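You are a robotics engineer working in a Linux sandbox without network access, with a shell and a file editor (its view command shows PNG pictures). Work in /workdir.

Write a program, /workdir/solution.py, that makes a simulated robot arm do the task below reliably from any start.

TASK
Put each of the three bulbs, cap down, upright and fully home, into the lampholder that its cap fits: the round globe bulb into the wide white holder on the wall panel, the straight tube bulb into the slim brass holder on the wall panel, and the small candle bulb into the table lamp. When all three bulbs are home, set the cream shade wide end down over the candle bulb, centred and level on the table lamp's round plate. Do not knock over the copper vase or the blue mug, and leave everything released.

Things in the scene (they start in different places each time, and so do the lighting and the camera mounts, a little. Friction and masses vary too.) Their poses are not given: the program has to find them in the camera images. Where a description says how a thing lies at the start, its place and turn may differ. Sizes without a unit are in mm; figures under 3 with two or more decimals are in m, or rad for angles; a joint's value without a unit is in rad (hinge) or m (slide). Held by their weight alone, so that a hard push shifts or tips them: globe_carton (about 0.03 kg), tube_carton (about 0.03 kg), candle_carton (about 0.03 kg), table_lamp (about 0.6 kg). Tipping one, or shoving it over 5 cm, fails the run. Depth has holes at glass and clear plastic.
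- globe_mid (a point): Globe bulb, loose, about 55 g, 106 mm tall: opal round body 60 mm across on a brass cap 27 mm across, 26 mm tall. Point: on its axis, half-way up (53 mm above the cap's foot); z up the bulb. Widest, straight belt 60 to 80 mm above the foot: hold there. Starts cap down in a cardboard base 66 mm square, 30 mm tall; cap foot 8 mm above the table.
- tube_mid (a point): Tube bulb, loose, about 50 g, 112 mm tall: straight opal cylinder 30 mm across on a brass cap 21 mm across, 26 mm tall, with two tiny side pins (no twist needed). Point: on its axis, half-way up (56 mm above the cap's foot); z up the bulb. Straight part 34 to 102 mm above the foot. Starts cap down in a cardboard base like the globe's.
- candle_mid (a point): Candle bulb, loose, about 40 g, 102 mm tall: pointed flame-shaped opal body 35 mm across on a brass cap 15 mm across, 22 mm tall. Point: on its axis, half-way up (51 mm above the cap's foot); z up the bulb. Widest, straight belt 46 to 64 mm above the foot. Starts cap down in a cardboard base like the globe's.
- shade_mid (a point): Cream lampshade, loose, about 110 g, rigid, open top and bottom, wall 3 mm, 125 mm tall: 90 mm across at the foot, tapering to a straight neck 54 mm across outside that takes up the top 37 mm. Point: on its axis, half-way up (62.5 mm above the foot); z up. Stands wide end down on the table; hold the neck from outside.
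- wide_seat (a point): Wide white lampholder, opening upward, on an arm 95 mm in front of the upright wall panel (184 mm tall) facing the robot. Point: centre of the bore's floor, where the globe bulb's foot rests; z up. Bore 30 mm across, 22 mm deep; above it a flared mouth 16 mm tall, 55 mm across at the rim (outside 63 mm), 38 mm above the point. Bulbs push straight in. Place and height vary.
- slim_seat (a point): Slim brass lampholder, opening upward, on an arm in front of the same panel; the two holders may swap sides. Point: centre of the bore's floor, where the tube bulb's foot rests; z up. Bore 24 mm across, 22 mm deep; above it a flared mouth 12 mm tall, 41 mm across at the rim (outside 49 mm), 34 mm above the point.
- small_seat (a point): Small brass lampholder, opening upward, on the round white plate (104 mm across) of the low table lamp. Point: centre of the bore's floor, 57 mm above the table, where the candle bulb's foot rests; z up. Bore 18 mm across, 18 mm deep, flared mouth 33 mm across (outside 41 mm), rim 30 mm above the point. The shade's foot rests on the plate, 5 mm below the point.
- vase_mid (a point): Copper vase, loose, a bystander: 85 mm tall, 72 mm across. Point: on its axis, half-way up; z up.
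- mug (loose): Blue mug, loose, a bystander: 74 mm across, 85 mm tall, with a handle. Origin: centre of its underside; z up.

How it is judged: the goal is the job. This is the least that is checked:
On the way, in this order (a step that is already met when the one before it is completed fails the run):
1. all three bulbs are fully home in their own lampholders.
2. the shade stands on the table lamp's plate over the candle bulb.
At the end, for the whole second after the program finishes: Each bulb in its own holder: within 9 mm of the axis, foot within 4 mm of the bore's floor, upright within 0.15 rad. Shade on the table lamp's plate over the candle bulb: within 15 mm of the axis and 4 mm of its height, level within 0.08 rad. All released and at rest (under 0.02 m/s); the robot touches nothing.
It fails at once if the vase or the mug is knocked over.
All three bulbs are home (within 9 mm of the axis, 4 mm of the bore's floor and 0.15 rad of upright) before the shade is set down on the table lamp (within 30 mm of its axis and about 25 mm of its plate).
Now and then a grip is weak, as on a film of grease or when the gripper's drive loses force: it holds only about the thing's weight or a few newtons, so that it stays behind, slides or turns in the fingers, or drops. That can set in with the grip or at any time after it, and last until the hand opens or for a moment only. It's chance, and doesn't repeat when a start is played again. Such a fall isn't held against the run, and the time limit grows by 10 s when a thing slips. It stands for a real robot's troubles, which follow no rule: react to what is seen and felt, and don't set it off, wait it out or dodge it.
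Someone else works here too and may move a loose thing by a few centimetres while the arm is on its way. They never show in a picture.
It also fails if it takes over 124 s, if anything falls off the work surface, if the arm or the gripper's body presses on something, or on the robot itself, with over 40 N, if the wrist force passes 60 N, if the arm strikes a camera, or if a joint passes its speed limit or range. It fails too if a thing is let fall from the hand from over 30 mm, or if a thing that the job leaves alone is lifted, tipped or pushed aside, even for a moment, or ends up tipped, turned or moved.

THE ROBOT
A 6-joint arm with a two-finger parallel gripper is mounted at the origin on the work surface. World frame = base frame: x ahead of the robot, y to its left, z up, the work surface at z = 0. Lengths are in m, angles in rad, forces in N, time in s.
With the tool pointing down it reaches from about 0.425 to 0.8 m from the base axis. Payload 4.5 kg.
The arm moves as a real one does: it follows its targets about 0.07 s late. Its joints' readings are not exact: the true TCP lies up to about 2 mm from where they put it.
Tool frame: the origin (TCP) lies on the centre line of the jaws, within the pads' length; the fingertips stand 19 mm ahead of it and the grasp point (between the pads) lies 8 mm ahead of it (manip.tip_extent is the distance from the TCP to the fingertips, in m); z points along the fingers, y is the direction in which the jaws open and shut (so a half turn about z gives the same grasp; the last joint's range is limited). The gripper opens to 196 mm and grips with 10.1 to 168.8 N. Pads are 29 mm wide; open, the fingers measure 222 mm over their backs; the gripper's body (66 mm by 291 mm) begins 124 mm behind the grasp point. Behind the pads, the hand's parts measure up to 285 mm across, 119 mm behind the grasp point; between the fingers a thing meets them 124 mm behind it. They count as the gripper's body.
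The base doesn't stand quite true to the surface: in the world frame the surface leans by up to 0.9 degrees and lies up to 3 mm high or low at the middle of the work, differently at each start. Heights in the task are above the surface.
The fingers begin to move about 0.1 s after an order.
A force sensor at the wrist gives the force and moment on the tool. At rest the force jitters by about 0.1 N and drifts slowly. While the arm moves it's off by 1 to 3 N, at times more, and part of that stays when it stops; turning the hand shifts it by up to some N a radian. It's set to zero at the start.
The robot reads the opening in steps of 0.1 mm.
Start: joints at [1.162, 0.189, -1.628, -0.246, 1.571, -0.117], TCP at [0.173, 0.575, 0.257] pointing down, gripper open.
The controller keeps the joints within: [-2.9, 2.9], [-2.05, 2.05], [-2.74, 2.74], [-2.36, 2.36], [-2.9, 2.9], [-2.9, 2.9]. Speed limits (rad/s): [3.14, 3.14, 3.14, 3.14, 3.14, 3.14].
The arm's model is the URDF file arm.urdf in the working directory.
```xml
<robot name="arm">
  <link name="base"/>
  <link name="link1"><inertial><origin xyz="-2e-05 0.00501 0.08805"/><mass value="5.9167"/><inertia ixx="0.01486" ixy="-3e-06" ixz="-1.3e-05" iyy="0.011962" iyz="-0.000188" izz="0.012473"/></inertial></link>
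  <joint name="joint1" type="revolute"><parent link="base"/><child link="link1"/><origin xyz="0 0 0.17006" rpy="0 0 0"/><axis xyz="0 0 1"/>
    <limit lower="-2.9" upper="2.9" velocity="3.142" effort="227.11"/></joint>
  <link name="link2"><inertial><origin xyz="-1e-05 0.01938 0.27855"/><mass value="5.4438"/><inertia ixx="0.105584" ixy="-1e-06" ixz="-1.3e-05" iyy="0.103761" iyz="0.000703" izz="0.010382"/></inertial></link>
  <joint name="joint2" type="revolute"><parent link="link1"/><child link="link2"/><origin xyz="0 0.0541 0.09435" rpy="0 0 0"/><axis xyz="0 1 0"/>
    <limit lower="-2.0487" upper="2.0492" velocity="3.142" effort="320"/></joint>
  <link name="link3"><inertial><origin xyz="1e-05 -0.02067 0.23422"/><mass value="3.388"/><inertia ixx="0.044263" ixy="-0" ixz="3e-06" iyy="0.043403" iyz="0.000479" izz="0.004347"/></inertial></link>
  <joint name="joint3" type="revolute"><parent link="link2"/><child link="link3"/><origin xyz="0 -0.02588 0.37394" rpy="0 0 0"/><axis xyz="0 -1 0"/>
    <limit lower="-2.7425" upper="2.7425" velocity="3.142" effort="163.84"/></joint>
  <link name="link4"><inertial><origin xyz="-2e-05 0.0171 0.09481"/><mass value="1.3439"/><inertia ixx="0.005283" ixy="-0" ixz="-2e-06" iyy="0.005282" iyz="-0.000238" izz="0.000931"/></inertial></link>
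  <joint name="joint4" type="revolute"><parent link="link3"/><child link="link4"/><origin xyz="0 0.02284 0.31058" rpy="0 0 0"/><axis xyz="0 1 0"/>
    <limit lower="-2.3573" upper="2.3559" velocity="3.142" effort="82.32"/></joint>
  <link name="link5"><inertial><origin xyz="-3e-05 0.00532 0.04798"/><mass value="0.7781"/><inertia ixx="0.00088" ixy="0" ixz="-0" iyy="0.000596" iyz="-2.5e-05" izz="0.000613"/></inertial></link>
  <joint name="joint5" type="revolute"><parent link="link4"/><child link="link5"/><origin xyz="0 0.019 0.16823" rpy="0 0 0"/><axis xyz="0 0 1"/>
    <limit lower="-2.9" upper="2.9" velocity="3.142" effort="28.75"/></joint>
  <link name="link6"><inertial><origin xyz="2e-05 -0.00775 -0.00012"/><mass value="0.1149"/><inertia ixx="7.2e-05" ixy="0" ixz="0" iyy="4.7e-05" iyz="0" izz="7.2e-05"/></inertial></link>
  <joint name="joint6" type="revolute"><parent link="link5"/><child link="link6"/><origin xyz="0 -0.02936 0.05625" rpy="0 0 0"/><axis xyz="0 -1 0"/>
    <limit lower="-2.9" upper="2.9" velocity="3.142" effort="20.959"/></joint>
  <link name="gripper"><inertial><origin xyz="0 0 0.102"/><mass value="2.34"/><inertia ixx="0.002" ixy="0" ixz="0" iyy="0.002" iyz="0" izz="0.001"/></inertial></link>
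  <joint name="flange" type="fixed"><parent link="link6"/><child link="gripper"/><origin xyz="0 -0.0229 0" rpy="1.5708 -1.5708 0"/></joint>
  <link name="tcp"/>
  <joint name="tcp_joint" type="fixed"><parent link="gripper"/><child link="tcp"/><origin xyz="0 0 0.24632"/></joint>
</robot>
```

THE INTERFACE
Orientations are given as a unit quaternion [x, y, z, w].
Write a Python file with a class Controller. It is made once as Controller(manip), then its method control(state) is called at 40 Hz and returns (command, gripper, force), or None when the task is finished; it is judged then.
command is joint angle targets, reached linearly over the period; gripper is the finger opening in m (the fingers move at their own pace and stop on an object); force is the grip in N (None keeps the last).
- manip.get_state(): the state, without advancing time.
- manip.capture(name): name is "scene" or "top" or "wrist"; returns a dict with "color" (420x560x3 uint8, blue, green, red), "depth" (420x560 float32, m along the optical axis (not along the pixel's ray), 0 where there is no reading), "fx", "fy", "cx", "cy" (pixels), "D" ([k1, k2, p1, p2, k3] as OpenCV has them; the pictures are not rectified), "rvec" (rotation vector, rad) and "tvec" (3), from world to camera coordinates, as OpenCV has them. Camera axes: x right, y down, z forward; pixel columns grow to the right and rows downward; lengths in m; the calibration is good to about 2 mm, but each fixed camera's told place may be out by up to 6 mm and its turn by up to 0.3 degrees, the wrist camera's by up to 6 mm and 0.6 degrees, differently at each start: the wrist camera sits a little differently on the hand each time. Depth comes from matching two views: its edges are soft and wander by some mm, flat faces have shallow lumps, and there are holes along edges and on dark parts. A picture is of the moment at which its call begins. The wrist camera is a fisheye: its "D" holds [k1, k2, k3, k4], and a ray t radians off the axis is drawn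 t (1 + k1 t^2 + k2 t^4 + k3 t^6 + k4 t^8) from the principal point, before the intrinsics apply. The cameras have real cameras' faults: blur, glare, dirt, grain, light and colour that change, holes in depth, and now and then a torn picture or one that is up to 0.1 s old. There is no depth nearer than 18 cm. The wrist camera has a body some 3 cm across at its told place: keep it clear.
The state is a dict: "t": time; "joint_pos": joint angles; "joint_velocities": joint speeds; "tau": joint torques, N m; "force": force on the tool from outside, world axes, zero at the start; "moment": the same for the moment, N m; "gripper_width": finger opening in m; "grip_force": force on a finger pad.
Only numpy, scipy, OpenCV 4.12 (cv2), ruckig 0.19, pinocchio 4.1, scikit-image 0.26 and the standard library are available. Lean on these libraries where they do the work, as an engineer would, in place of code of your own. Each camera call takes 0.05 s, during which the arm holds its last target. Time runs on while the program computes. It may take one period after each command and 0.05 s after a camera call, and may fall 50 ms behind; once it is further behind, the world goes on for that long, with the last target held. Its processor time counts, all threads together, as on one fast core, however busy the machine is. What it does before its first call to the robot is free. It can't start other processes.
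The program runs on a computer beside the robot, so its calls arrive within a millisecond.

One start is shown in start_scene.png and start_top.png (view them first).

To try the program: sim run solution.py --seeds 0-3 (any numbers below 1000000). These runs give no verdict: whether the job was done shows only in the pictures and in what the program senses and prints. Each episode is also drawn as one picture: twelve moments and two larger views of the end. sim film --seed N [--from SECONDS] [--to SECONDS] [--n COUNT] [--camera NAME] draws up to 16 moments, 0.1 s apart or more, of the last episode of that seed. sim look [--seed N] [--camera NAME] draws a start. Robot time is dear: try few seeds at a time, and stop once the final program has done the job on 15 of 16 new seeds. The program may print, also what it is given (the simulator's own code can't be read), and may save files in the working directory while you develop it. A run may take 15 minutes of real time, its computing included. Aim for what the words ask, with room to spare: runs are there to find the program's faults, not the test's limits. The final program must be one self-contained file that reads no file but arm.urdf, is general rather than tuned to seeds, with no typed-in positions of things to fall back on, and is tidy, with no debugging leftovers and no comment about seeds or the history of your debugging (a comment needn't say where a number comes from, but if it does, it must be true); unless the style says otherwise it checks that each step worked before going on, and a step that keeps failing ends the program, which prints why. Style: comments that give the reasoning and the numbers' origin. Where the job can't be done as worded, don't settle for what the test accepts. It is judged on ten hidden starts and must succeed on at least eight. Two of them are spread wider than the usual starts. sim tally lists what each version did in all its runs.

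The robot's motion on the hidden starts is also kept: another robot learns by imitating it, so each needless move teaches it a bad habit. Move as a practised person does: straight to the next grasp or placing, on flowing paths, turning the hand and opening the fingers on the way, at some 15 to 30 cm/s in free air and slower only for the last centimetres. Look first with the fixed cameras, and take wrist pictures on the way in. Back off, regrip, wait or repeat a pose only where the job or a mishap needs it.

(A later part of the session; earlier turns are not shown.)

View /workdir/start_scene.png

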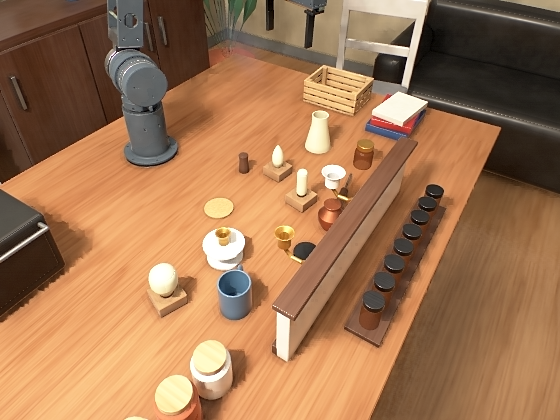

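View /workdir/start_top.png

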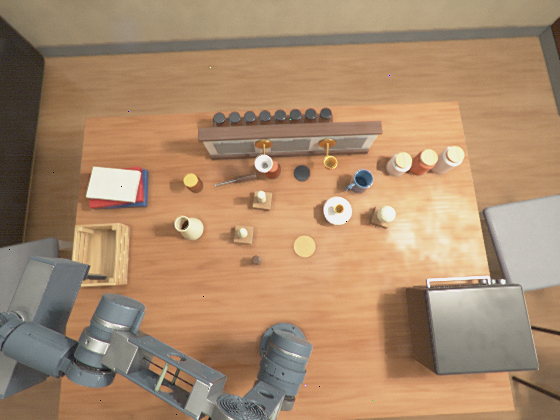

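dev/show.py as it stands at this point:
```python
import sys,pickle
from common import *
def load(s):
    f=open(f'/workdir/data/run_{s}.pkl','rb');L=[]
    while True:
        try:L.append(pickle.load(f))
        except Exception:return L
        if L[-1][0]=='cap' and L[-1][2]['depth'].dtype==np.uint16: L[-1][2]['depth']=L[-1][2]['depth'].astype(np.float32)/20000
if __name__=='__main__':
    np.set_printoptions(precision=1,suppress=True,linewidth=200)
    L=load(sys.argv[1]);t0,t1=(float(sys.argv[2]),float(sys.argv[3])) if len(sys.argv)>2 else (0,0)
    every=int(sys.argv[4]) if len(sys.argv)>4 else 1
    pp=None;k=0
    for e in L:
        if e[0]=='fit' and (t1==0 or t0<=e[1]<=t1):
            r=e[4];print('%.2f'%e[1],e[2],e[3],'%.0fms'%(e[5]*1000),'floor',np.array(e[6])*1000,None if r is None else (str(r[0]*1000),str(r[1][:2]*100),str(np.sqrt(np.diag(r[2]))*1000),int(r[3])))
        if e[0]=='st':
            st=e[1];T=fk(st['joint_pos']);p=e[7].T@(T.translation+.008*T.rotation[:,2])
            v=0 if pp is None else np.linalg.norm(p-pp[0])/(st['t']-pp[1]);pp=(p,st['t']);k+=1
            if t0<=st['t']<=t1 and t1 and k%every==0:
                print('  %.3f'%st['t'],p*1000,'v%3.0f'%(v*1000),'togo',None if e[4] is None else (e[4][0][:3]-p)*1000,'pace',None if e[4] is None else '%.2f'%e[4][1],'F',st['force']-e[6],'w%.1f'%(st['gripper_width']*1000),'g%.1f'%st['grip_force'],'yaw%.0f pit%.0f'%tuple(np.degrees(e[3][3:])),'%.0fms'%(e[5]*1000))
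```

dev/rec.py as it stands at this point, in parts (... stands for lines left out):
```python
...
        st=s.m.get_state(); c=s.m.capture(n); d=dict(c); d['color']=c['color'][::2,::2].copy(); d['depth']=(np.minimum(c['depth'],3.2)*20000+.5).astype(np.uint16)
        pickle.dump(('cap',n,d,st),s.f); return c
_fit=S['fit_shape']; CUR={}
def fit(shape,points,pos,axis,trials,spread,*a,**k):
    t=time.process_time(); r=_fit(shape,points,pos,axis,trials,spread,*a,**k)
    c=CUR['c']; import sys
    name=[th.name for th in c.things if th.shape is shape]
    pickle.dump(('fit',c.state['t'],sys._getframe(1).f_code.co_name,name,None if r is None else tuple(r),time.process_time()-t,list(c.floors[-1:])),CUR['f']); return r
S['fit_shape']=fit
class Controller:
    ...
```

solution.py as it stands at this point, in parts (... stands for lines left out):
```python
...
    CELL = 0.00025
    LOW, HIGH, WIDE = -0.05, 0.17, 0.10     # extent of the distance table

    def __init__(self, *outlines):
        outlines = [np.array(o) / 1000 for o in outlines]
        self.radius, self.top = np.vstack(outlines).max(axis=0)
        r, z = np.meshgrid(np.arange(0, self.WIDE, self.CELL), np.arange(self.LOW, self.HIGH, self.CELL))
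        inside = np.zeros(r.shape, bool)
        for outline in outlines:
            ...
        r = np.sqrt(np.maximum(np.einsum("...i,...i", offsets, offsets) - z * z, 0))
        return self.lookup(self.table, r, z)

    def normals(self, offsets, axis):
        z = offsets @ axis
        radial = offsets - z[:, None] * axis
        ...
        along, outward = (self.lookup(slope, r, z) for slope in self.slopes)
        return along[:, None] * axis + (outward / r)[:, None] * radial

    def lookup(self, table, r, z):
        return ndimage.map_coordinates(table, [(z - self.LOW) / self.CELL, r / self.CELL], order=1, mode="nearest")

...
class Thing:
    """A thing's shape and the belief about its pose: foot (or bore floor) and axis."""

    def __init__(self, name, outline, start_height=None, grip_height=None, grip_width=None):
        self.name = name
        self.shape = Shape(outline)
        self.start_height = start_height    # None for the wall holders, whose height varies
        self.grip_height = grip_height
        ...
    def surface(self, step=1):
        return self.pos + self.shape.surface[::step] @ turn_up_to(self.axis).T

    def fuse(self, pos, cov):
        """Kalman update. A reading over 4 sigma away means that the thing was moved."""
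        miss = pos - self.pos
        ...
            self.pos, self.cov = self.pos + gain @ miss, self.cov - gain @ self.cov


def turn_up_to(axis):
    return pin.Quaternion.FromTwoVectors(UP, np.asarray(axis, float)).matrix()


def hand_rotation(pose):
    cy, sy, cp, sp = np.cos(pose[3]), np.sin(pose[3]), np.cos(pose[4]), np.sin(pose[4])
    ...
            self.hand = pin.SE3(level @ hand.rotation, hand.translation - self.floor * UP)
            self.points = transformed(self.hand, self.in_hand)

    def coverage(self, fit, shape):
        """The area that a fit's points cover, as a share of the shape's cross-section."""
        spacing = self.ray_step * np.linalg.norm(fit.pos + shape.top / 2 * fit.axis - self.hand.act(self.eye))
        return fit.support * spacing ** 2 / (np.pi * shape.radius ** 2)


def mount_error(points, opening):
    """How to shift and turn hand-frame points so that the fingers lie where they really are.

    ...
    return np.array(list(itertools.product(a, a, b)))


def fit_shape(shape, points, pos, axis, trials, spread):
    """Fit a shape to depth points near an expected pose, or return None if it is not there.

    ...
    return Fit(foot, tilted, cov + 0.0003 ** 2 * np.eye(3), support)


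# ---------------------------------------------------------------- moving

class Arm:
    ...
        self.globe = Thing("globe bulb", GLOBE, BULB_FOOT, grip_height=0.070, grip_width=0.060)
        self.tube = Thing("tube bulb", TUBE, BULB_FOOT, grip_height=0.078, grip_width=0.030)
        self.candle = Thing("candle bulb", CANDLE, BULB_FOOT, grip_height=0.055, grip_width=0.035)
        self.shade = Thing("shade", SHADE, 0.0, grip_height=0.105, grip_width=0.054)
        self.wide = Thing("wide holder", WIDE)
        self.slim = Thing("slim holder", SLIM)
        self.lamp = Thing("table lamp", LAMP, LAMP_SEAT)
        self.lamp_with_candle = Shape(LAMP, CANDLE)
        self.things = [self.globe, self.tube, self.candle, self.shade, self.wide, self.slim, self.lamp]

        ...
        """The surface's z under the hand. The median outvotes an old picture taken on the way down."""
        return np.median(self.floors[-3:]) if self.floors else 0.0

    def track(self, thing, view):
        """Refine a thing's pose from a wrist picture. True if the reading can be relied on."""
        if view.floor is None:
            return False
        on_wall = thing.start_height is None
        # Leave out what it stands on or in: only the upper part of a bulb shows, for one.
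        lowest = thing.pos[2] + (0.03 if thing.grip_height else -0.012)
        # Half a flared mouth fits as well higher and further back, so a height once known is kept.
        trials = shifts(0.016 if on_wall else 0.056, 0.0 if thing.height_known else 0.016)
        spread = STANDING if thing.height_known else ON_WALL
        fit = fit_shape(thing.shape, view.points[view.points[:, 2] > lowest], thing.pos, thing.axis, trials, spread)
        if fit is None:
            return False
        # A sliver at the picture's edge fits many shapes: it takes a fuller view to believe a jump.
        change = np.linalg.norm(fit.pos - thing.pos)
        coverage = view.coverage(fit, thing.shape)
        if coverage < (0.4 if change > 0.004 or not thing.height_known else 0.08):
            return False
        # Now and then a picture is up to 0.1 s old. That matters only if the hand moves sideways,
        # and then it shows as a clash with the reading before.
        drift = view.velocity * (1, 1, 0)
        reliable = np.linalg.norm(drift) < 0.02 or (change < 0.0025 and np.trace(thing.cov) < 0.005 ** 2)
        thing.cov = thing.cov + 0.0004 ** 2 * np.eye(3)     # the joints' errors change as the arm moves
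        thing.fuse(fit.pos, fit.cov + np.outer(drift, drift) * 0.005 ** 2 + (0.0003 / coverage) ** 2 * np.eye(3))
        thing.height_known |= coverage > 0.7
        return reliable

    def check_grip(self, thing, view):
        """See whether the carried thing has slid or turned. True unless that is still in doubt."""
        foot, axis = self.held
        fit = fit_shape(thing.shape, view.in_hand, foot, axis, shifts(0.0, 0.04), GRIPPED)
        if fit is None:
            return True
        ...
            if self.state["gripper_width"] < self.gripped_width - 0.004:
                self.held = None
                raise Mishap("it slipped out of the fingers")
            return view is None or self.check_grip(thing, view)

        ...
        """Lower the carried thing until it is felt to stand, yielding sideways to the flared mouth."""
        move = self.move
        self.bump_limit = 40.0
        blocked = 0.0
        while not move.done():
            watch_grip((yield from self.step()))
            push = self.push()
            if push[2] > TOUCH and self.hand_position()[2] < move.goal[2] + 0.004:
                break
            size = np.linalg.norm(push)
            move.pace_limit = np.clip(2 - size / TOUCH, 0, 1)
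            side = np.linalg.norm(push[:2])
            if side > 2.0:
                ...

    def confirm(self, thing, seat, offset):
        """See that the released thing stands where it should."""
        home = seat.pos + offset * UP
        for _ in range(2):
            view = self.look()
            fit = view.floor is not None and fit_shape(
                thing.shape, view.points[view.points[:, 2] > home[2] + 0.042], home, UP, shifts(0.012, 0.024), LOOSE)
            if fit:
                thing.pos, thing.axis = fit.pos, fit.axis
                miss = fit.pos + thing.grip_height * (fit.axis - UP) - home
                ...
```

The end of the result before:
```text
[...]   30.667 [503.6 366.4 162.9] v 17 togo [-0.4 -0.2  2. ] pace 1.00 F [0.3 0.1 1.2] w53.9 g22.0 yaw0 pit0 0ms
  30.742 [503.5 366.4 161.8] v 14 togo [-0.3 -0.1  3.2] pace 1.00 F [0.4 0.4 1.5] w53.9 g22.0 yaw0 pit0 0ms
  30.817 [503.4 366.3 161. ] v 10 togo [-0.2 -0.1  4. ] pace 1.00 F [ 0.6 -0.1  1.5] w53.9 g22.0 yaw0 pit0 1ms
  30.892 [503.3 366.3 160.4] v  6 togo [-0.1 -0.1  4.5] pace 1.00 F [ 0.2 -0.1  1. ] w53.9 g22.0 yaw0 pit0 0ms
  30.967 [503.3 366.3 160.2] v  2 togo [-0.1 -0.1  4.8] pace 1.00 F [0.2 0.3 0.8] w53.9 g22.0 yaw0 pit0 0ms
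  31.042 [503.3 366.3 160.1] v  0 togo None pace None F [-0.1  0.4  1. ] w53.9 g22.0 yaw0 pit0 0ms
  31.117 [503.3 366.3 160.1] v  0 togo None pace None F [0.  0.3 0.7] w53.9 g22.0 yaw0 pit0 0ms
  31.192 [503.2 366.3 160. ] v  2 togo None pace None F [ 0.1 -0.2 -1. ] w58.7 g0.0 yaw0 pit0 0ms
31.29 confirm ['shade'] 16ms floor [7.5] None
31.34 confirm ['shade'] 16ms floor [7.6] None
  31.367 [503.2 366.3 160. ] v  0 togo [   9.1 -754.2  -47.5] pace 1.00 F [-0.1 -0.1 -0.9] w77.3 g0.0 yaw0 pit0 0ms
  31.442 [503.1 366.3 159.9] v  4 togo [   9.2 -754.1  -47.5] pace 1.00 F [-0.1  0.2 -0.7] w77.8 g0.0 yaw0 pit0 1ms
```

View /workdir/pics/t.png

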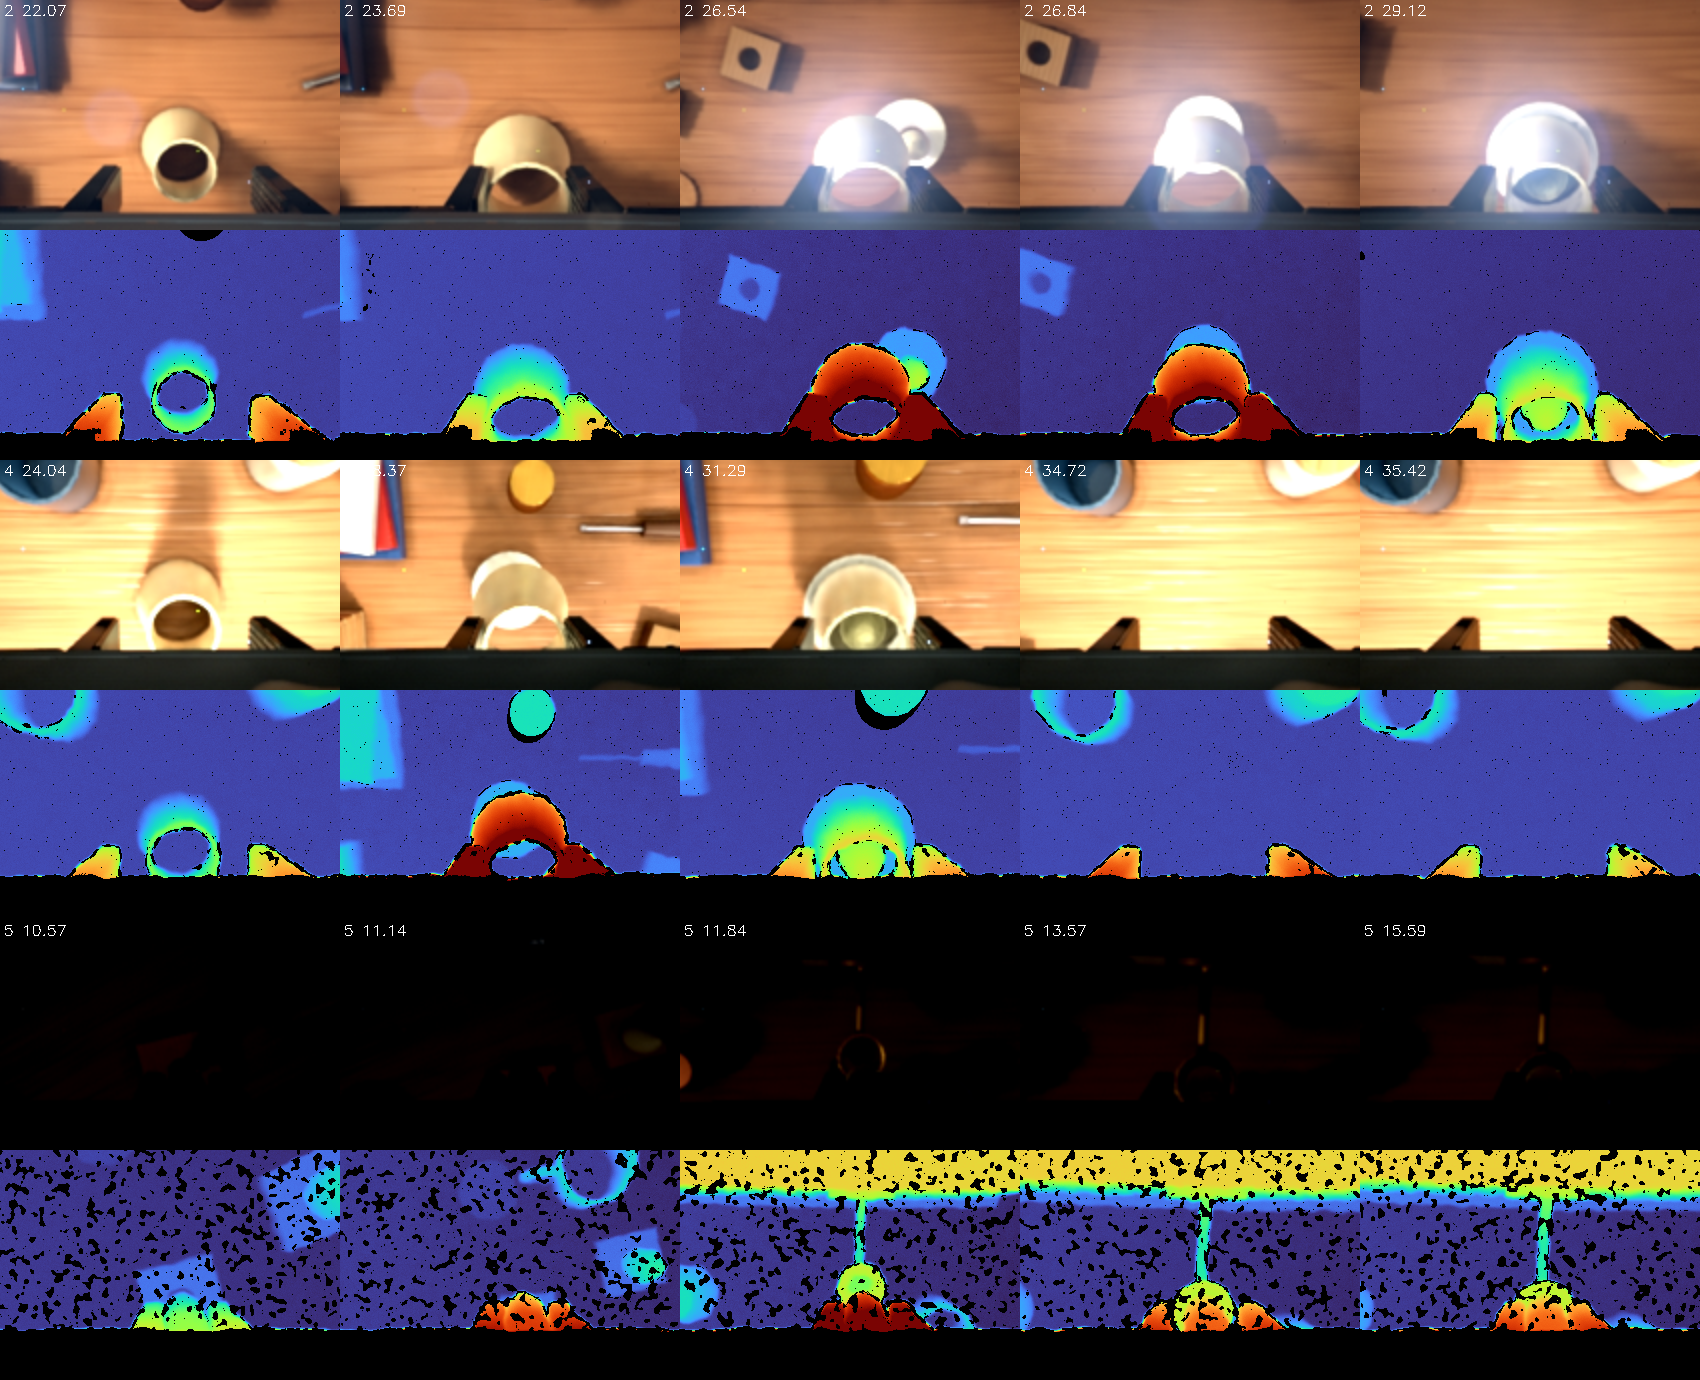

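```bash
cd /workdir; python3 - <<'E'
exec(open('dev/ed.py').read())
rep('''    def __init__(self, *outlines):
        outlines = [np.array(o) / 1000 for o in outlines]
        self.radius, self.top = np.vstack(outlines).max(axis=0)
''','''    def __init__(self, *outlines, wall=0.0):
        outlines = [np.array(o) / 1000 for o in outlines]
        self.radius, self.top = np.vstack(outlines).max(axis=0)
        self.hole = np.vstack(outlines)[:, 0].min()     # radius of a way right through
        self.wall = wall                                # thickness, if it is thin-walled
''')
between("    def normals(self, offsets","    def lookup(",'''    def facing(self, offsets, axis, to_eye):
        """Signed distance to the surface that the camera can see, and that surface's normal.

        A point nearer to the back of a thin wall is referred to its front. Otherwise the shape
        would fit just as well one wall's thickness away.
        """
        z = offsets @ axis
        radial = offsets - z[:, None] * axis
        r = np.linalg.norm(radial, axis=1) + 1e-9
        distance, along, outward = (self.lookup(table, r, z) for table in (self.table, *self.slopes))
        normals = along[:, None] * axis + (outward / r)[:, None] * radial
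        normals /= np.linalg.norm(normals, axis=1, keepdims=True) + 1e-9
        if self.wall:
            back = np.einsum("ij,ij->i", normals, to_eye) < -0.05
            distance[back], normals[back] = -self.wall - distance[back], -normals[back]
        return distance, normals

''')
rep("def __init__(self, name, outline, start_height","def __init__(self, name, shape, start_height")
rep("self.shape = Shape(outline)","self.shape = shape")
for n in("GLOBE","TUBE","CANDLE"): rep(f'", {n}, BULB',f'", Shape({n}), BULB')
rep('"shade", SHADE,','"shade", Shape(SHADE, wall=0.003),')
rep('", WIDE)','", Shape(WIDE, wall=0.003))');rep('", SLIM)','", Shape(SLIM, wall=0.003))');rep('", LAMP, LAMP_SEAT','", Shape(LAMP, wall=0.003), LAMP_SEAT')
rep("Shape(LAMP, CANDLE)","Shape(LAMP, CANDLE, wall=0.003)")
between("def fit_shape(","# ---------------------------------------------------------------- moving",'''def fit_shape(shape, points, eye, pos, axis, trials, spread):
    """Fit a shape to depth points near an expected pose, or return None if it is not there.

    The best of the trial shifts is refined by reweighted least squares. `spread` is how far the
    fit may be expected to stray from it, in x, y, z and the two tilts (about the shape's middle).
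    """
    half = shape.top / 2
    middle = pos + half * axis
    room = half * np.abs(axis) + shape.radius + 0.012
    low, high = middle + trials.min(axis=0) - room, middle + trials.max(axis=0) + room
    for k in (1, 0, 2):
        points = points[(points[:, k] > low[k]) & (points[:, k] < high[k])]
    if len(points) < MIN_POINTS:
        return None
    # A partial view fits many shifts about as well, so the smaller ones are favoured a little.
    trial_distance = shape.distance(thin(points, 150) - (pos + trials)[:, None], axis)
    score = np.exp(-(trial_distance / 0.005) ** 2).sum(axis=1) * (1 - 3 * np.linalg.norm(trials, axis=1))
    middle = middle + trials[score.argmax()]
    close = points[np.abs(shape.distance(points - (middle - half * axis), axis)) < 0.012]
    if len(close) < MIN_POINTS:
        return None
    sample = thin(close, 500).astype(float)
    to_eye = (eye - sample) / np.linalg.norm(eye - sample, axis=1, keepdims=True)
    sideways = turn_up_to(axis)[:, :2]

    def pose(change):
        tilted = axis + sideways @ change[3:]
        tilted /= np.linalg.norm(tilted)
        return middle + change[:3] - half * tilted, tilted

    # Depth noise is about 1 mm, but neighbouring points err together: count five as one reading.
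    worth = min(len(close) / 5, 150) / len(sample) / 0.001 ** 2
    change = np.zeros(5)
    for scale in np.geomspace(0.008, 0.002, 10):
        foot, tilted = pose(change)
        distance, normals = shape.facing(sample - foot, tilted, to_eye)
        arms = sample - foot - half * tilted
        tilting = (normals @ tilted)[:, None] * (arms @ sideways) - (arms @ tilted)[:, None] * (normals @ sideways)
        jacobian = np.c_[-normals, tilting]
        weighted = jacobian.T * worth / (1 + (distance / scale) ** 2) ** 2
        cov = np.linalg.inv(weighted @ jacobian + np.diag(spread ** -2))
        change -= cov @ (weighted @ distance + change / spread ** 2)
    foot, tilted = pose(change)

    # A true fit explains nearly all the points in the cylinder around the shape.
    height = (points - foot) @ tilted
    radius = np.linalg.norm(points - foot - height[:, None] * tilted, axis=1)
    around = points[(radius > shape.hole - 0.003) & (radius < shape.radius + 0.004)
                    & (height > -0.008) & (height < shape.top + 0.012)]
    support = np.sum(np.abs(shape.distance(around - foot, tilted)) < 0.003)
    if support < max(MIN_POINTS, 0.7 * len(around)):
        return None
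    return Fit(foot, tilted, cov[:3, :3] + 0.0003 ** 2 * np.eye(3), support)


''')
between("    def coverage(self, fit, shape):","def mount_error",'''    def fit(self, shape, lowest, *guess):
        """Fit a shape to the points above a height, in the table frame."""
        if self.floor is None:
            return None
        return fit_shape(shape, self.points[self.points[:, 2] > lowest], self.hand.act(self.eye), *guess)

    def fit_in_hand(self, shape, *guess):
        """Fit a carried shape in the hand frame, leaving out the table and the cartons."""
        points = self.in_hand if self.floor is None else self.in_hand[self.points[:, 2] > CARTON_TOP + 0.006]
        return fit_shape(shape, points, self.eye, *guess)

    def coverage(self, fit, shape):
        """The area that a fit's points cover, as a share of the shape's cross-section."""
        spacing = self.ray_step * np.linalg.norm(fit.pos + shape.top / 2 * fit.axis - self.hand.act(self.eye))
        return fit.support * spacing ** 2 / (np.pi * (shape.radius ** 2 - shape.hole ** 2))


''')
between("    def track(self, thing, view):","    def check_grip",'''    def track(self, thing, view):
        """Refine a thing's pose from a wrist picture. True if it can now be relied on."""
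        on_wall = thing.start_height is None
        # Leave out what it stands on or in: only the upper part of a bulb shows, for one.
        lowest = thing.pos[2] + (0.03 if thing.grip_height else -0.012)
        # Half a flared mouth fits as well higher and further back, so a height once known is kept.
        trials = shifts(0.016 if on_wall else 0.056, 0.0 if thing.height_known else 0.016)
        fit = view.fit(thing.shape, lowest, thing.pos, thing.axis, trials, STANDING if thing.height_known else ON_WALL)
        if fit is None:
            return False
        coverage = view.coverage(fit, thing.shape)
        drift = view.velocity * (1, 1, 0)
        cov = fit.cov + np.outer(drift, drift) * 0.005 ** 2 + (0.0003 / coverage) ** 2 * np.eye(3)
        prior = thing.cov + 0.0004 ** 2 * np.eye(3)     # the joints' errors change as the arm moves
        miss = fit.pos - thing.pos
        weight = np.linalg.inv(prior + cov)
        agrees = miss @ weight @ miss < 16
        confirms = agrees and np.trace(prior) < 0.004 ** 2
        # A sliver fits many shapes and places: it can confirm, but news takes a fuller view.
        if not confirms and coverage < 0.25:
            return False
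        if agrees:
            thing.pos, thing.cov = thing.pos + prior @ weight @ miss, prior - prior @ weight @ prior
        else:
            thing.pos, thing.cov = fit.pos, cov
        thing.height_known |= coverage > 0.7
        # Now and then a picture is up to 0.1 s old. That matters only if the hand moves sideways,
        # and then it shows as a clash with the reading before.
        return confirms or np.linalg.norm(drift) < 0.02

''')
between("    def fuse(self, pos, cov):","def turn_up_to","\n")
s=s.replace("T\n\n\n\ndef turn_up_to","T\n\n\ndef turn_up_to")
rep("fit_shape(thing.shape, view.in_hand, foot,","view.fit_in_hand(thing.shape, foot,")
rep('''            view = self.look()
            fit = view.floor is not None and fit_shape(
                thing.shape, view.points[view.points[:, 2] > home[2] + 0.042], home, UP, shifts(0.012, 0.024), LOOSE)
''','''            fit = self.look().fit(thing.shape, home[2] + 0.042, home, UP, shifts(0.008, 0.024), LOOSE)
''')
rep('''        home = seat.pos + offset * UP
''','''        home = seat.pos + offset * UP
        thing.pos, thing.axis = home, UP
''')
rep('''        blocked = 0.0
        while not move.done():
            watch_grip((yield from self.step()))
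            push = self.push()
            if push[2] > TOUCH and self.hand_position()[2] < move.goal[2] + 0.004:
                break
''','''        blocked, unloaded = 0.0, 0.0
        while not move.done():
            watch_grip((yield from self.step()))
            push = self.push()
            # The touch is judged against the force just before it, which includes the thing's weight.
            if self.hand_position()[2] > move.goal[2] + 0.004:
                unloaded += 0.2 * (np.clip(push[2], -TOUCH, 1.0) - unloaded)
            elif push[2] - unloaded > TOUCH:
                break
''')
rep("2 - size / TOUCH","2.2 - size / TOUCH")
save()
s=open('dev/rec.py').read()
s=s.replace("def fit(shape,points,pos,axis,trials,spread,*a,**k):","def fit(shape,*a,**k):").replace("_fit(shape,points,pos,axis,trials,spread,*a,**k)","_fit(shape,*a,**k)").replace("_getframe(1)","_getframe(2)")
open('dev/rec.py','w').write(s)
E
cat > dev/t6.py <<'E'
import sys,os,time;sys.path.insert(0,'/workdir');os.chdir('/workdir')
from show import load
from solution import *
np.set_printoptions(precision=1,suppress=True,linewidth=200)
rng=np.random.default_rng(0)
class Mn:
    def get_state(s): return s.st
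    def capture(s,n): return s.c[n]
for seed in sys.argv[1:]:
    L=load(seed);caps=[e for e in L if e[0]=='cap']
    m=Mn();m.c={x[1]:x[2] for x in caps[:3]};m.st=caps[0][3];c=Controller(m);c.control(m.st)
    T={t.name:t for t in c.things};ref={};n={}
    for e in L:
        if e[0]=='cap': cap=e
        if e[0]!='fit' or not e[3]: continue
        th=T[e[3][0]];k=(th.name,e[2]);n[k]=n.get(k,0)+1
        if th.name=='shade': c.lamp.shape=c.lamp_with_candle
        if n[k]>(9 if th is c.lamp else 4): continue
        v=c.wrist_view(cap[2],cap[3]);R=[];t=time.process_time()
        if e[2]=='track':
            if e[4] is None: continue
            for i in range(6):
                wall=th.start_height is None;known=not wall or n[k]>2 and th.name in ref
                p=np.array(e[4][0]);p[:2]+=rng.uniform(-1,1,2)*(.008 if wall else .02 if n[k]%4!=3 else .002)
                if wall: p[2]=ref[th.name] if known else p[2]+rng.uniform(-.01,.01)
                R.append(v.fit(th.shape,p[2]+(.03 if th.grip_height else -.012),p,UP,shifts(.016 if wall else .056,0 if known else .016),STANDING if known else ON_WALL))
            if wall and not known and R[0] and v.coverage(R[0],th.shape)>.7: ref[th.name]=R[0].pos[2]
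        elif e[2]=='check_grip':
            for i in range(6): R.append(v.fit_in_hand(th.shape,-UP*(th.grip_height-rng.uniform(0,.02)),UP,shifts(0,.04),GRIPPED))
        else:
            seat={'gl':c.wide,'tu':c.slim,'ca':c.lamp,'sh':c.lamp}[th.name[:2]];h=ref.get(seat.name,.057-.005*(th is c.shade))
            for i in range(6):
                home=np.r_[v.hand.translation[:2],h+rng.uniform(-.004,.004)];R.append(v.fit(th.shape,h+.042,home,UP,shifts(.008,.024),LOOSE))
        t=(time.process_time()-t)/6;G=[r for r in R if r]
        if not G: print(seed,'%.2f'%e[1],k,'NONE');continue
        P=np.array([r.pos for r in G])*1000
        print(seed,'%.2f'%e[1],e[2][:5],th.name[:5],len(G),np.median(P,0),'range',np.ptp(P,axis=0),'ax',G[0].axis[:2]*100,'cov %.2f'%v.coverage(G[0],th.shape) if e[2]=='track' else '','%.0fms'%(t*1e3))
E
cd dev; OMP_NUM_THREADS=1 python3 t6.py 2 3 4 5
```

```text
2 2.19 track tube  6 [438.1 119.    8.2] range [0. 0. 0.] ax [-0.  0.] cov 2.99 18ms
2 2.59 track tube  6 [438.1 119.9   8.3] range [0. 0. 0.] ax [ 0. -0.] cov 1.19 14ms
2 2.89 track tube  6 [438.8 120.3   8.2] range [0. 0. 0.] ax [0. 0.] cov 1.08 14ms
2 4.42 check tube  6 [ -1.3   0.2 -77.9] range [0. 0. 0.] ax [0.3 0. ]  12ms
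2 5.47 check tube  6 [ -2.4   0.2 -78.1] range [0. 0. 0.] ax [1.7 0. ]  14ms
2 5.47 track slim  6 [ 670.7 -185.9  127.6] range [0. 0. 0.] ax [-0.  0.] cov 1.33 17ms
2 5.87 check tube  6 [ -1.    0.3 -78.2] range [0. 0. 0.] ax [0.1 0. ]  12ms
2 5.87 track slim  6 [ 670.8 -185.8  127.6] range [0. 0. 0.] ax [-0. -0.] cov 0.83 13ms
2 6.17 check tube  6 [ -2.4   0.2 -78.2] range [0. 0. 0.] ax [1.7 0. ]  11ms
2 6.17 track slim  6 [ 669.8 -185.3  127.7] range [0. 0. 0.] ax [0. 0.] cov 0.47 10ms
2 7.54 confi tube  6 [ 669.3 -188.2  128.3] range [0. 0. 0.] ax [-0.1  2.6]  13ms
2 8.97 track candl 6 [462.5 -46.6   7.9] range [0. 0. 0.] ax [0. 0.] cov 0.96 15ms
2 9.27 track candl 6 [462.2 -47.8   7.6] range [0. 0. 0.] ax [-0.  0.] cov 0.89 13ms
2 10.87 check candl 6 [ -1.2   0.3 -54.9] range [0. 0. 0.] ax [0.3 0. ]  10ms
2 11.74 check candl 6 [ -2.    0.1 -54.4] range [0.1 0.  0.1] ax [0.9 0. ]  9ms
2 11.74 track table 6 [ 408.4 -400.7   57.2] range [0. 0. 0.] ax [ 0. -0.] cov 0.93 19ms
2 12.14 check candl 6 [ -0.7   0.1 -54.7] range [0.1 0.  0.1] ax [-0.4  0. ]  11ms
2 12.14 track table 6 [ 425.8 -409.4   57.3] range [0. 0. 0.] ax [0. 0.] cov 0.76 18ms
2 12.44 check candl 6 [ -1.8   0.2 -55. ] range [0.  0.  0.1] ax [1.1 0. ]  13ms
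2 12.44 track table 6 [ 425.1 -409.1   57.3] range [0.1 0.  0. ] ax [ 0. -0.] cov 0.60 20ms
2 13.84 confi candl 6 [ 424.5 -408.5   57.5] range [0.  0.  0.1] ax [ 0.  -0.9]  14ms
2 14.82 track globe 6 [ 528.2 -191.4    8. ] range [0. 0. 0.] ax [-0.  0.] cov 1.49 20ms
2 15.22 track globe 6 [ 527.7 -191.7    8.1] range [0.1 0.1 0. ] ax [-0. -0.] cov 1.03 18ms
2 15.52 track globe 6 [ 527.4 -192.2    8.2] range [0. 0. 0.] ax [0. 0.] cov 1.05 19ms
2 17.04 check globe 6 [  0.    0.5 -70.1] range [0. 0. 0.] ax [-0.9  0. ]  12ms
2 17.82 check globe 6 [  0.5   0.4 -70.1] range [0. 0. 0.] ax [-1.3 -0. ]  13ms
2 17.82 track wide  6 [668.1  70.4 132.8] range [0.1 0.2 0.1] ax [-0. -0.] cov 1.30 16ms
2 18.22 check globe 6 [ -0.5   0.4 -70.2] range [0. 0. 0.] ax [0.1 0. ]  11ms
2 18.22 track wide  6 [667.   70.5 133. ] range [0. 0. 0.] ax [ 0. -0.] cov 0.89 10ms
2 18.52 check globe 6 [ -0.7   0.6 -70.2] range [0. 0. 0.] ax [0.4 0. ]  11ms
2 18.52 track wide  6 [667.4  70.  132.9] range [0. 0. 0.] ax [ 0. -0.] cov 0.27 10ms
2 19.99 confi globe 6 [667.9  69.  133.1] range [0. 0. 0.] ax [-1.1  1.9]  13ms
2 21.37 track shade 6 [484.5 370.6   0. ] range [0.  0.1 0. ] ax [-0. -0.] cov 0.24 14ms
2 21.77 track shade 6 [484.2 369.1   0.1] range [0. 0. 0.] ax [-0.  0.] cov 0.49 20ms
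2 22.07 track shade 6 [484.7 369.3   0.1] range [0. 0. 0.] ax [-0.1 -0. ] cov 0.50 19ms
2 22.39 track shade 6 [484.5 369.5  -0.1] range [0. 0. 0.] ax [-0.  0.] cov 0.55 21ms
2 23.69 check shade 6 [  -3.4    0.3 -105.1] range [0. 0. 0.] ax [-0.1  0. ]  12ms
2 26.14 check shade 6 [  -3.1    0.2 -105.4] range [0.1 0.  0.4] ax [-0.4  0. ]  14ms
2 26.14 track table 6 [ 424.2 -408.6   57.1] range [0. 0. 0.] ax [ 0. -0.] cov 0.80 18ms
2 26.54 check shade 6 [  -2.9    0.4 -105.3] range [0. 0. 0.] ax [-0.6 -0. ]  12ms
2 26.54 track table 6 [ 425.  -408.4   57.2] range [0. 0. 0.] ax [-0.  0.] cov 0.35 15ms
2 26.84 check shade 6 [  -3.1    0.4 -105.2] range [0. 0. 0.] ax [-0.4  0. ]  11ms
2 26.84 track table 6 [ 436.8 -413.2   57.3] range [20.3 17.8  0.1] ax [ 0. -0.] cov 0.13 13ms
2 27.17 track table 6 [ 422.3 -409.1   57.4] range [0.  3.6 0. ] ax [-0. -0.] cov 0.14 17ms
2 29.12 confi shade 6 [ 422.6 -408.7   51.8] range [0.2 0.1 0.4] ax [-0.8 -0.3]  15ms
3 1.79 track candl 6 [475.  366.8   7.8] range [0. 0. 0.] ax [-0. -0.] cov 1.18 13ms
3 2.19 track candl 6 [475.5 367.    7.3] range [0. 0. 0.] ax [ 0. -0.] cov 0.90 13ms
3 2.49 track candl 6 [475.2 367.4   7. ] range [0. 0. 0.] ax [ 0. -0.] cov 0.82 13ms
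3 4.12 check candl 6 [ -0.9   0.6 -56.5] range [0. 0. 0.] ax [ 1.9 -0. ]  10ms
3 5.87 check candl 6 [ -0.2   0.5 -55.9] range [0. 0. 0.] ax [ 0.9 -0. ]  11ms
3 5.87 track table 6 [ 439.5 -186.7   56.7] range [0. 0. 0.] ax [-0.  0.] cov 0.89 20ms
3 6.27 check candl 6 [  0.1   0.3 -56.8] range [0.  0.  0.1] ax [0.6 0. ]  11ms
3 6.27 track table 6 [ 441.  -186.9   56.8] range [0. 0. 0.] ax [-0. -0.] cov 0.57 21ms
3 6.57 check candl 6 [ -1.3   0.6 -56.4] range [0.1 0.  0.1] ax [2.2 0. ]  11ms
3 6.57 track table 6 [ 440.6 -186.3   56.8] range [0.9 0.1 0. ] ax [0. 0.] cov 0.48 21ms
3 7.97 confi candl 6 [ 440.6 -188.    56.1] range [0.1 0.  0.1] ax [0.1 2. ]  15ms
3 8.64 track tube  6 [ 421.2 -351.4    7.5] range [0. 0. 0.] ax [0. 0.] cov 2.89 23ms
3 9.04 track tube  6 [ 421.8 -351.5    7.5] range [0. 0. 0.] ax [0. 0.] cov 0.71 15ms
3 9.34 track tube  6 [ 421.9 -351.     7.6] range [0. 0. 0.] ax [-0. -0.] cov 1.11 11ms
3 10.87 check tube  6 [ -0.7   0.6 -78.6] range [0. 0. 0.] ax [0.6 0. ]  5ms
3 11.74 check tube  6 [  0.    0.6 -78.6] range [0. 0. 0.] ax [-0.3  0. ]  6ms
3 11.74 track slim  6 [ 659.7 -115.   120.2] range [0.1 0.1 0.1] ax [-0. -0.] cov 1.18 8ms
3 12.14 check tube  6 [ -0.6   0.6 -78.5] range [0. 0. 0.] ax [0.4 0. ]  5ms
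3 12.14 track slim  6 [ 658.9 -114.3  120.3] range [0. 0. 0.] ax [0. 0.] cov 0.81 6ms
3 12.44 check tube  6 [ -0.2   0.3 -78.7] range [0. 0. 0.] ax [0.2 0. ]  5ms
3 12.44 track slim  6 [ 659.  -114.   120.3] range [0. 0. 0.] ax [ 0. -0.] cov 0.43 5ms
3 13.89 confi tube  6 [ 659.9 -115.2  120.4] range [0. 0. 0.] ax [-0.3  0.9]  6ms
3 15.32 track globe 6 [443.7  28.9   7.7] range [0. 0. 0.] ax [0. 0.] cov 0.60 8ms
3 15.62 track globe 6 [444.2  28.5   7.2] range [0. 0. 0.] ax [-0. -0.] cov 1.00 9ms
3 17.12 check globe 6 [  0.    0.5 -70.6] range [0.1 0.  0. ] ax [-0.7  0. ]  6ms
3 17.67 check globe 6 [ -3.1   0.5 -70.4] range [0.1 0.  0. ] ax [ 3.1 -0. ]  6ms
3 17.67 track wide  6 [652.9  97.5 130.4] range [0.1 0.1 0.1] ax [ 0. -0.] cov 1.31 9ms
3 18.07 check globe 6 [ -1.4   0.7 -70.6] range [0. 0. 0.] ax [1.2 0. ]  6ms
3 18.07 track wide  6 [652.9  97.7 130.4] range [0. 0. 0.] ax [ 0. -0.] cov 0.92 6ms
3 18.37 check globe 6 [  1.1   0.5 -70.7] range [0. 0. 0.] ax [-2.2 -0. ]  6ms
3 18.37 track wide  6 [652.8  98.6 130.6] range [0. 0. 0.] ax [0. 0.] cov 0.26 6ms
3 19.84 confi globe 6 [654.2  98.9 130.3] range [0.1 0.3 0. ] ax [-2.2 -1.2]  7ms
3 20.97 track shade 6 [518.8 200.1   0.1] range [0. 0. 0.] ax [-0.  0.] cov 0.42 12ms
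3 21.27 track shade 6 [519.  200.2  -0.1] range [0. 0. 0.] ax [ 0. -0.] cov 0.42 11ms
3 21.59 track shade 6 [518.6 199.7  -0.4] range [0. 0. 0.] ax [ 0. -0.] cov 0.46 10ms
4 3.22 track globe 6 [ 418.4 -147.8    7. ] range [0. 0. 0.] ax [0. 0.] cov 0.92 14ms
4 3.62 track globe 6 [ 419.2 -149.2    6.6] range [0.1 0.  0. ] ax [-0.  0.] cov 0.94 11ms
4 3.92 track globe 6 [ 419.9 -150.     6.4] range [0. 0. 0.] ax [0. 0.] cov 0.99 10ms
4 5.47 check globe 6 [  0.2   0.7 -71.5] range [0. 0. 0.] ax [-0. -0.]  6ms
4 6.42 check globe 6 [ -0.5   0.6 -71.4] range [0.1 0.  0. ] ax [0.6 0. ]  7ms
4 6.42 track wide  6 [630.1 143.4 128. ] range [0.1 0.  0.1] ax [ 0. -0.] cov 1.38 9ms
4 6.82 check globe 6 [ -0.9   0.6 -71.3] range [0. 0. 0.] ax [ 1. -0.]  9ms
4 6.82 track wide  6 [629.7 144.  128.2] range [0. 0. 0.] ax [0. 0.] cov 0.90 6ms
4 7.12 check globe 6 [  1.4   0.6 -71.6] range [0.1 0.  0. ] ax [-1.4  0. ]  6ms
4 7.12 track wide  6 [629.6 144.4 127.9] range [0. 0. 0.] ax [0. 0.] cov 0.23 6ms
4 8.64 confi globe 6 [630.6 144.9 127.2] range [0. 0. 0.] ax [-0.  -0.7]  11ms
4 10.12 track candl 6 [431.9 -29.6   7.9] range [0. 0. 0.] ax [-0.  0.] cov 0.69 10ms
4 10.42 track candl 6 [430.8 -30.3   7.5] range [0. 0. 0.] ax [ 0. -0.] cov 0.77 7ms
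4 12.04 check candl 6 [  1.9   0.9 -55.9] range [0.  0.  0.1] ax [-2.6 -0. ]  6ms
4 13.09 check candl 6 [  2.    0.7 -55.9] range [0.1 0.  0.1] ax [-2.9 -0. ]  5ms
4 13.09 track table 6 [505.2 365.9  56.4] range [0.1 0.1 0. ] ax [-0. -0.] cov 1.07 11ms
4 13.49 check candl 6 [  2.6   0.7 -56.7] range [0.  0.  0.1] ax [-3.  0.]  5ms
4 13.49 track table 6 [504.7 366.5  56.5] range [0.  0.1 0. ] ax [0. 0.] cov 0.73 10ms
4 13.79 check candl 6 [  2.5   0.9 -56.8] range [0.2 0.  0.4] ax [-2.4 -0. ]  5ms
4 13.79 track table 6 [504.3 366.7  56.5] range [1.8 0.3 0. ] ax [-0. -0.] cov 0.48 11ms
4 14.12 track table 6 [504.1 366.4  56.5] range [0.2 0.1 0. ] ax [0. 0.] cov 0.43 15ms
4 15.34 confi candl 6 [507.3 366.7  56.4] range [0.1 0.  0.1] ax [-4.2  0.4]  6ms
4 16.74 track tube  6 [412.6 140.4   7.8] range [0. 0. 0.] ax [0. 0.] cov 0.78 8ms
4 17.04 track tube  6 [412.4 140.1   6.8] range [0. 0. 0.] ax [0. 0.] cov 1.10 7ms
4 18.52 check tube  6 [ -1.2   0.4 -79.9] range [0. 0. 0.] ax [1.5 0. ]  5ms
4 19.59 check tube  6 [ -1.4   0.7 -80.1] range [0. 0. 0.] ax [2.3 0. ]  5ms
4 19.59 track slim  6 [ 628.2 -140.8  112.6] range [0.  0.1 0.1] ax [-0.  0.] cov 1.29 8ms
4 19.99 check tube  6 [  0.4   0.7 -80. ] range [0. 0. 0.] ax [0.1 0. ]  5ms
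4 19.99 track slim  6 [ 628.6 -142.1  112.8] range [0. 0. 0.] ax [-0.  0.] cov 0.83 6ms
4 20.29 check tube  6 [  0.8   0.6 -80.2] range [0. 0. 0.] ax [0. 0.]  5ms
4 20.29 track slim  6 [ 629.2 -142.4  113.1] range [0. 0. 0.] ax [-0. -0.] cov 0.47 6ms
4 21.94 confi tube  6 [ 628.5 -143.8  112.5] range [0. 0. 0.] ax [0.8 1.9]  7ms
4 23.02 track shade 6 [ 511.4 -385.7   -0. ] range [0.  0.2 0. ] ax [ 0. -0.] cov 0.14 8ms
4 23.42 track shade 6 [ 511.8 -387.7    0.1] range [0. 0. 0.] ax [-0.  0.] cov 0.43 11ms
4 23.72 track shade 6 [ 512.1 -388.    -0.3] range [0. 0. 0.] ax [0. 0.] cov 0.40 11ms
4 24.04 track shade 6 [ 512.  -388.1   -0.3] range [0. 0. 0.] ax [0. 0.] cov 0.36 10ms
4 25.32 check shade 6 [  -0.3    0.7 -102.6] range [0.1 0.  0.4] ax [-0.2  0. ]  7ms
4 27.67 check shade 6 [   0.     0.5 -102.6] range [1.2 0.1 3.8] ax [-0.4  0. ]  9ms
4 27.67 track table 6 [504.7 366.4  56.4] range [0. 0. 0.] ax [-0.  0.] cov 0.76 16ms
4 28.07 check shade 6 [   0.2    0.6 -103.6] range [0.9 0.1 3.1] ax [-0.7 -0. ]  11ms
4 28.07 track table 6 [503.  367.4  56.5] range [0. 0. 0.] ax [0. 0.] cov 0.38 16ms
4 28.37 check shade 6 [   0.7    0.9 -105.4] range [1.1 0.1 3.2] ax [-1.2 -0. ]  7ms
4 28.37 track table 6 [502.6 363.   56.3] range [1.9 1.8 0. ] ax [-0.  0.] cov 0.11 8ms
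4 31.29 confi shade 6 [504.4 366.7  50.3] range [0.1 0.2 0.2] ax [-1.1 -0. ]  8ms
4 31.34 confi shade 6 [504.9 367.3  50.1] range [0.1 0.2 0.3] ax [-1.6 -0.4]  7ms
5 1.69 track globe 6 [472.6 392.7   7.9] range [0. 0. 0.] ax [-0. -0.] cov 1.22 8ms
5 2.09 track globe 6 [473.  393.6   7.8] range [0.2 0.3 0. ] ax [-0. -0.] cov 0.88 8ms
5 2.39 track globe 6 [473.5 393.7   7.8] range [0.2 0.2 0.1] ax [ 0. -0.] cov 0.93 9ms
5 3.92 check globe 6 [  1.3   0.8 -69.9] range [0.1 0.  0. ] ax [-1.7  0. ]  6ms
5 4.84 check globe 6 [  0.5   0.7 -70. ] range [0. 0. 0.] ax [-0.5  0. ]  7ms
5 4.84 track wide  6 [663.8  97.8 121.3] range [0. 0. 0.] ax [-0.  0.] cov 1.32 8ms
5 5.24 check globe 6 [ -1.4   0.6 -70. ] range [0. 0. 0.] ax [2. 0.]  7ms
5 5.24 track wide  6 [664.2  98.2 121.3] range [0. 0. 0.] ax [ 0. -0.] cov 0.86 9ms
5 5.54 check globe 6 [ -0.6   0.7 -69.8] range [0. 0. 0.] ax [0.5 0. ]  5ms
5 5.54 track wide  6 [663.6  99.1 121.2] range [0.1 0.  0. ] ax [ 0. -0.] cov 0.21 5ms
5 7.02 confi globe 6 [664.6  98.6 121.4] range [0.3 0.  0. ] ax [-0.1  0.6]  7ms
5 8.79 track tube  6 [ 449.4 -176.7    8. ] range [0. 0. 0.] ax [ 0. -0.] cov 0.74 7ms
5 9.09 track tube  6 [ 450.1 -176.1    8.1] range [0. 0. 0.] ax [ 0. -0.] cov 1.02 7ms
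5 10.57 check tube  6 [ -0.9   1.3 -77.7] range [0. 0. 0.] ax [ 0.9 -0. ]  5ms
5 11.14 check tube  6 [ -0.8   0.9 -78.1] range [0. 0. 0.] ax [1.2 0. ]  5ms
5 11.14 track slim  6 [ 659.2 -192.7  130.3] range [0. 0. 0.] ax [-0.  0.] cov 0.84 8ms
5 11.54 check tube  6 [ -0.6   0.9 -78.1] range [0. 0. 0.] ax [1. 0.]  5ms
5 11.54 track slim  6 [ 658.7 -191.9  130.2] range [0. 0. 0.] ax [0. 0.] cov 0.76 6ms
5 11.84 check tube  6 [ -0.2   1.  -78.2] range [0. 0. 0.] ax [0.4 0. ]  5ms
5 11.84 track slim  6 [ 657.3 -192.   130.2] range [0. 0. 0.] ax [0. 0.] cov 0.46 5ms
5 13.57 confi tube  6 [ 656.4 -190.6  130.8] range [0. 0. 0.] ax [ 1.  -1.3]  6ms
5 13.62 confi tube  6 [ 656.4 -190.8  131.2] range [0. 0. 0.] ax [ 1.1 -0.5]  7ms
5 13.74 track tube  6 [ 657.5 -191.6  131. ] range [0. 0. 0.] ax [0. 0.] cov 0.69 9ms
5 18.17 confi tube  6 [ 656.3 -189.   130.9] range [0. 0. 0.] ax [ 1.3 -1.7]  7ms
5 18.22 confi tube  6 [ 657.1 -189.9  130.4] range [0. 0. 0.] ax [ 0.6 -1.9]  6ms
```

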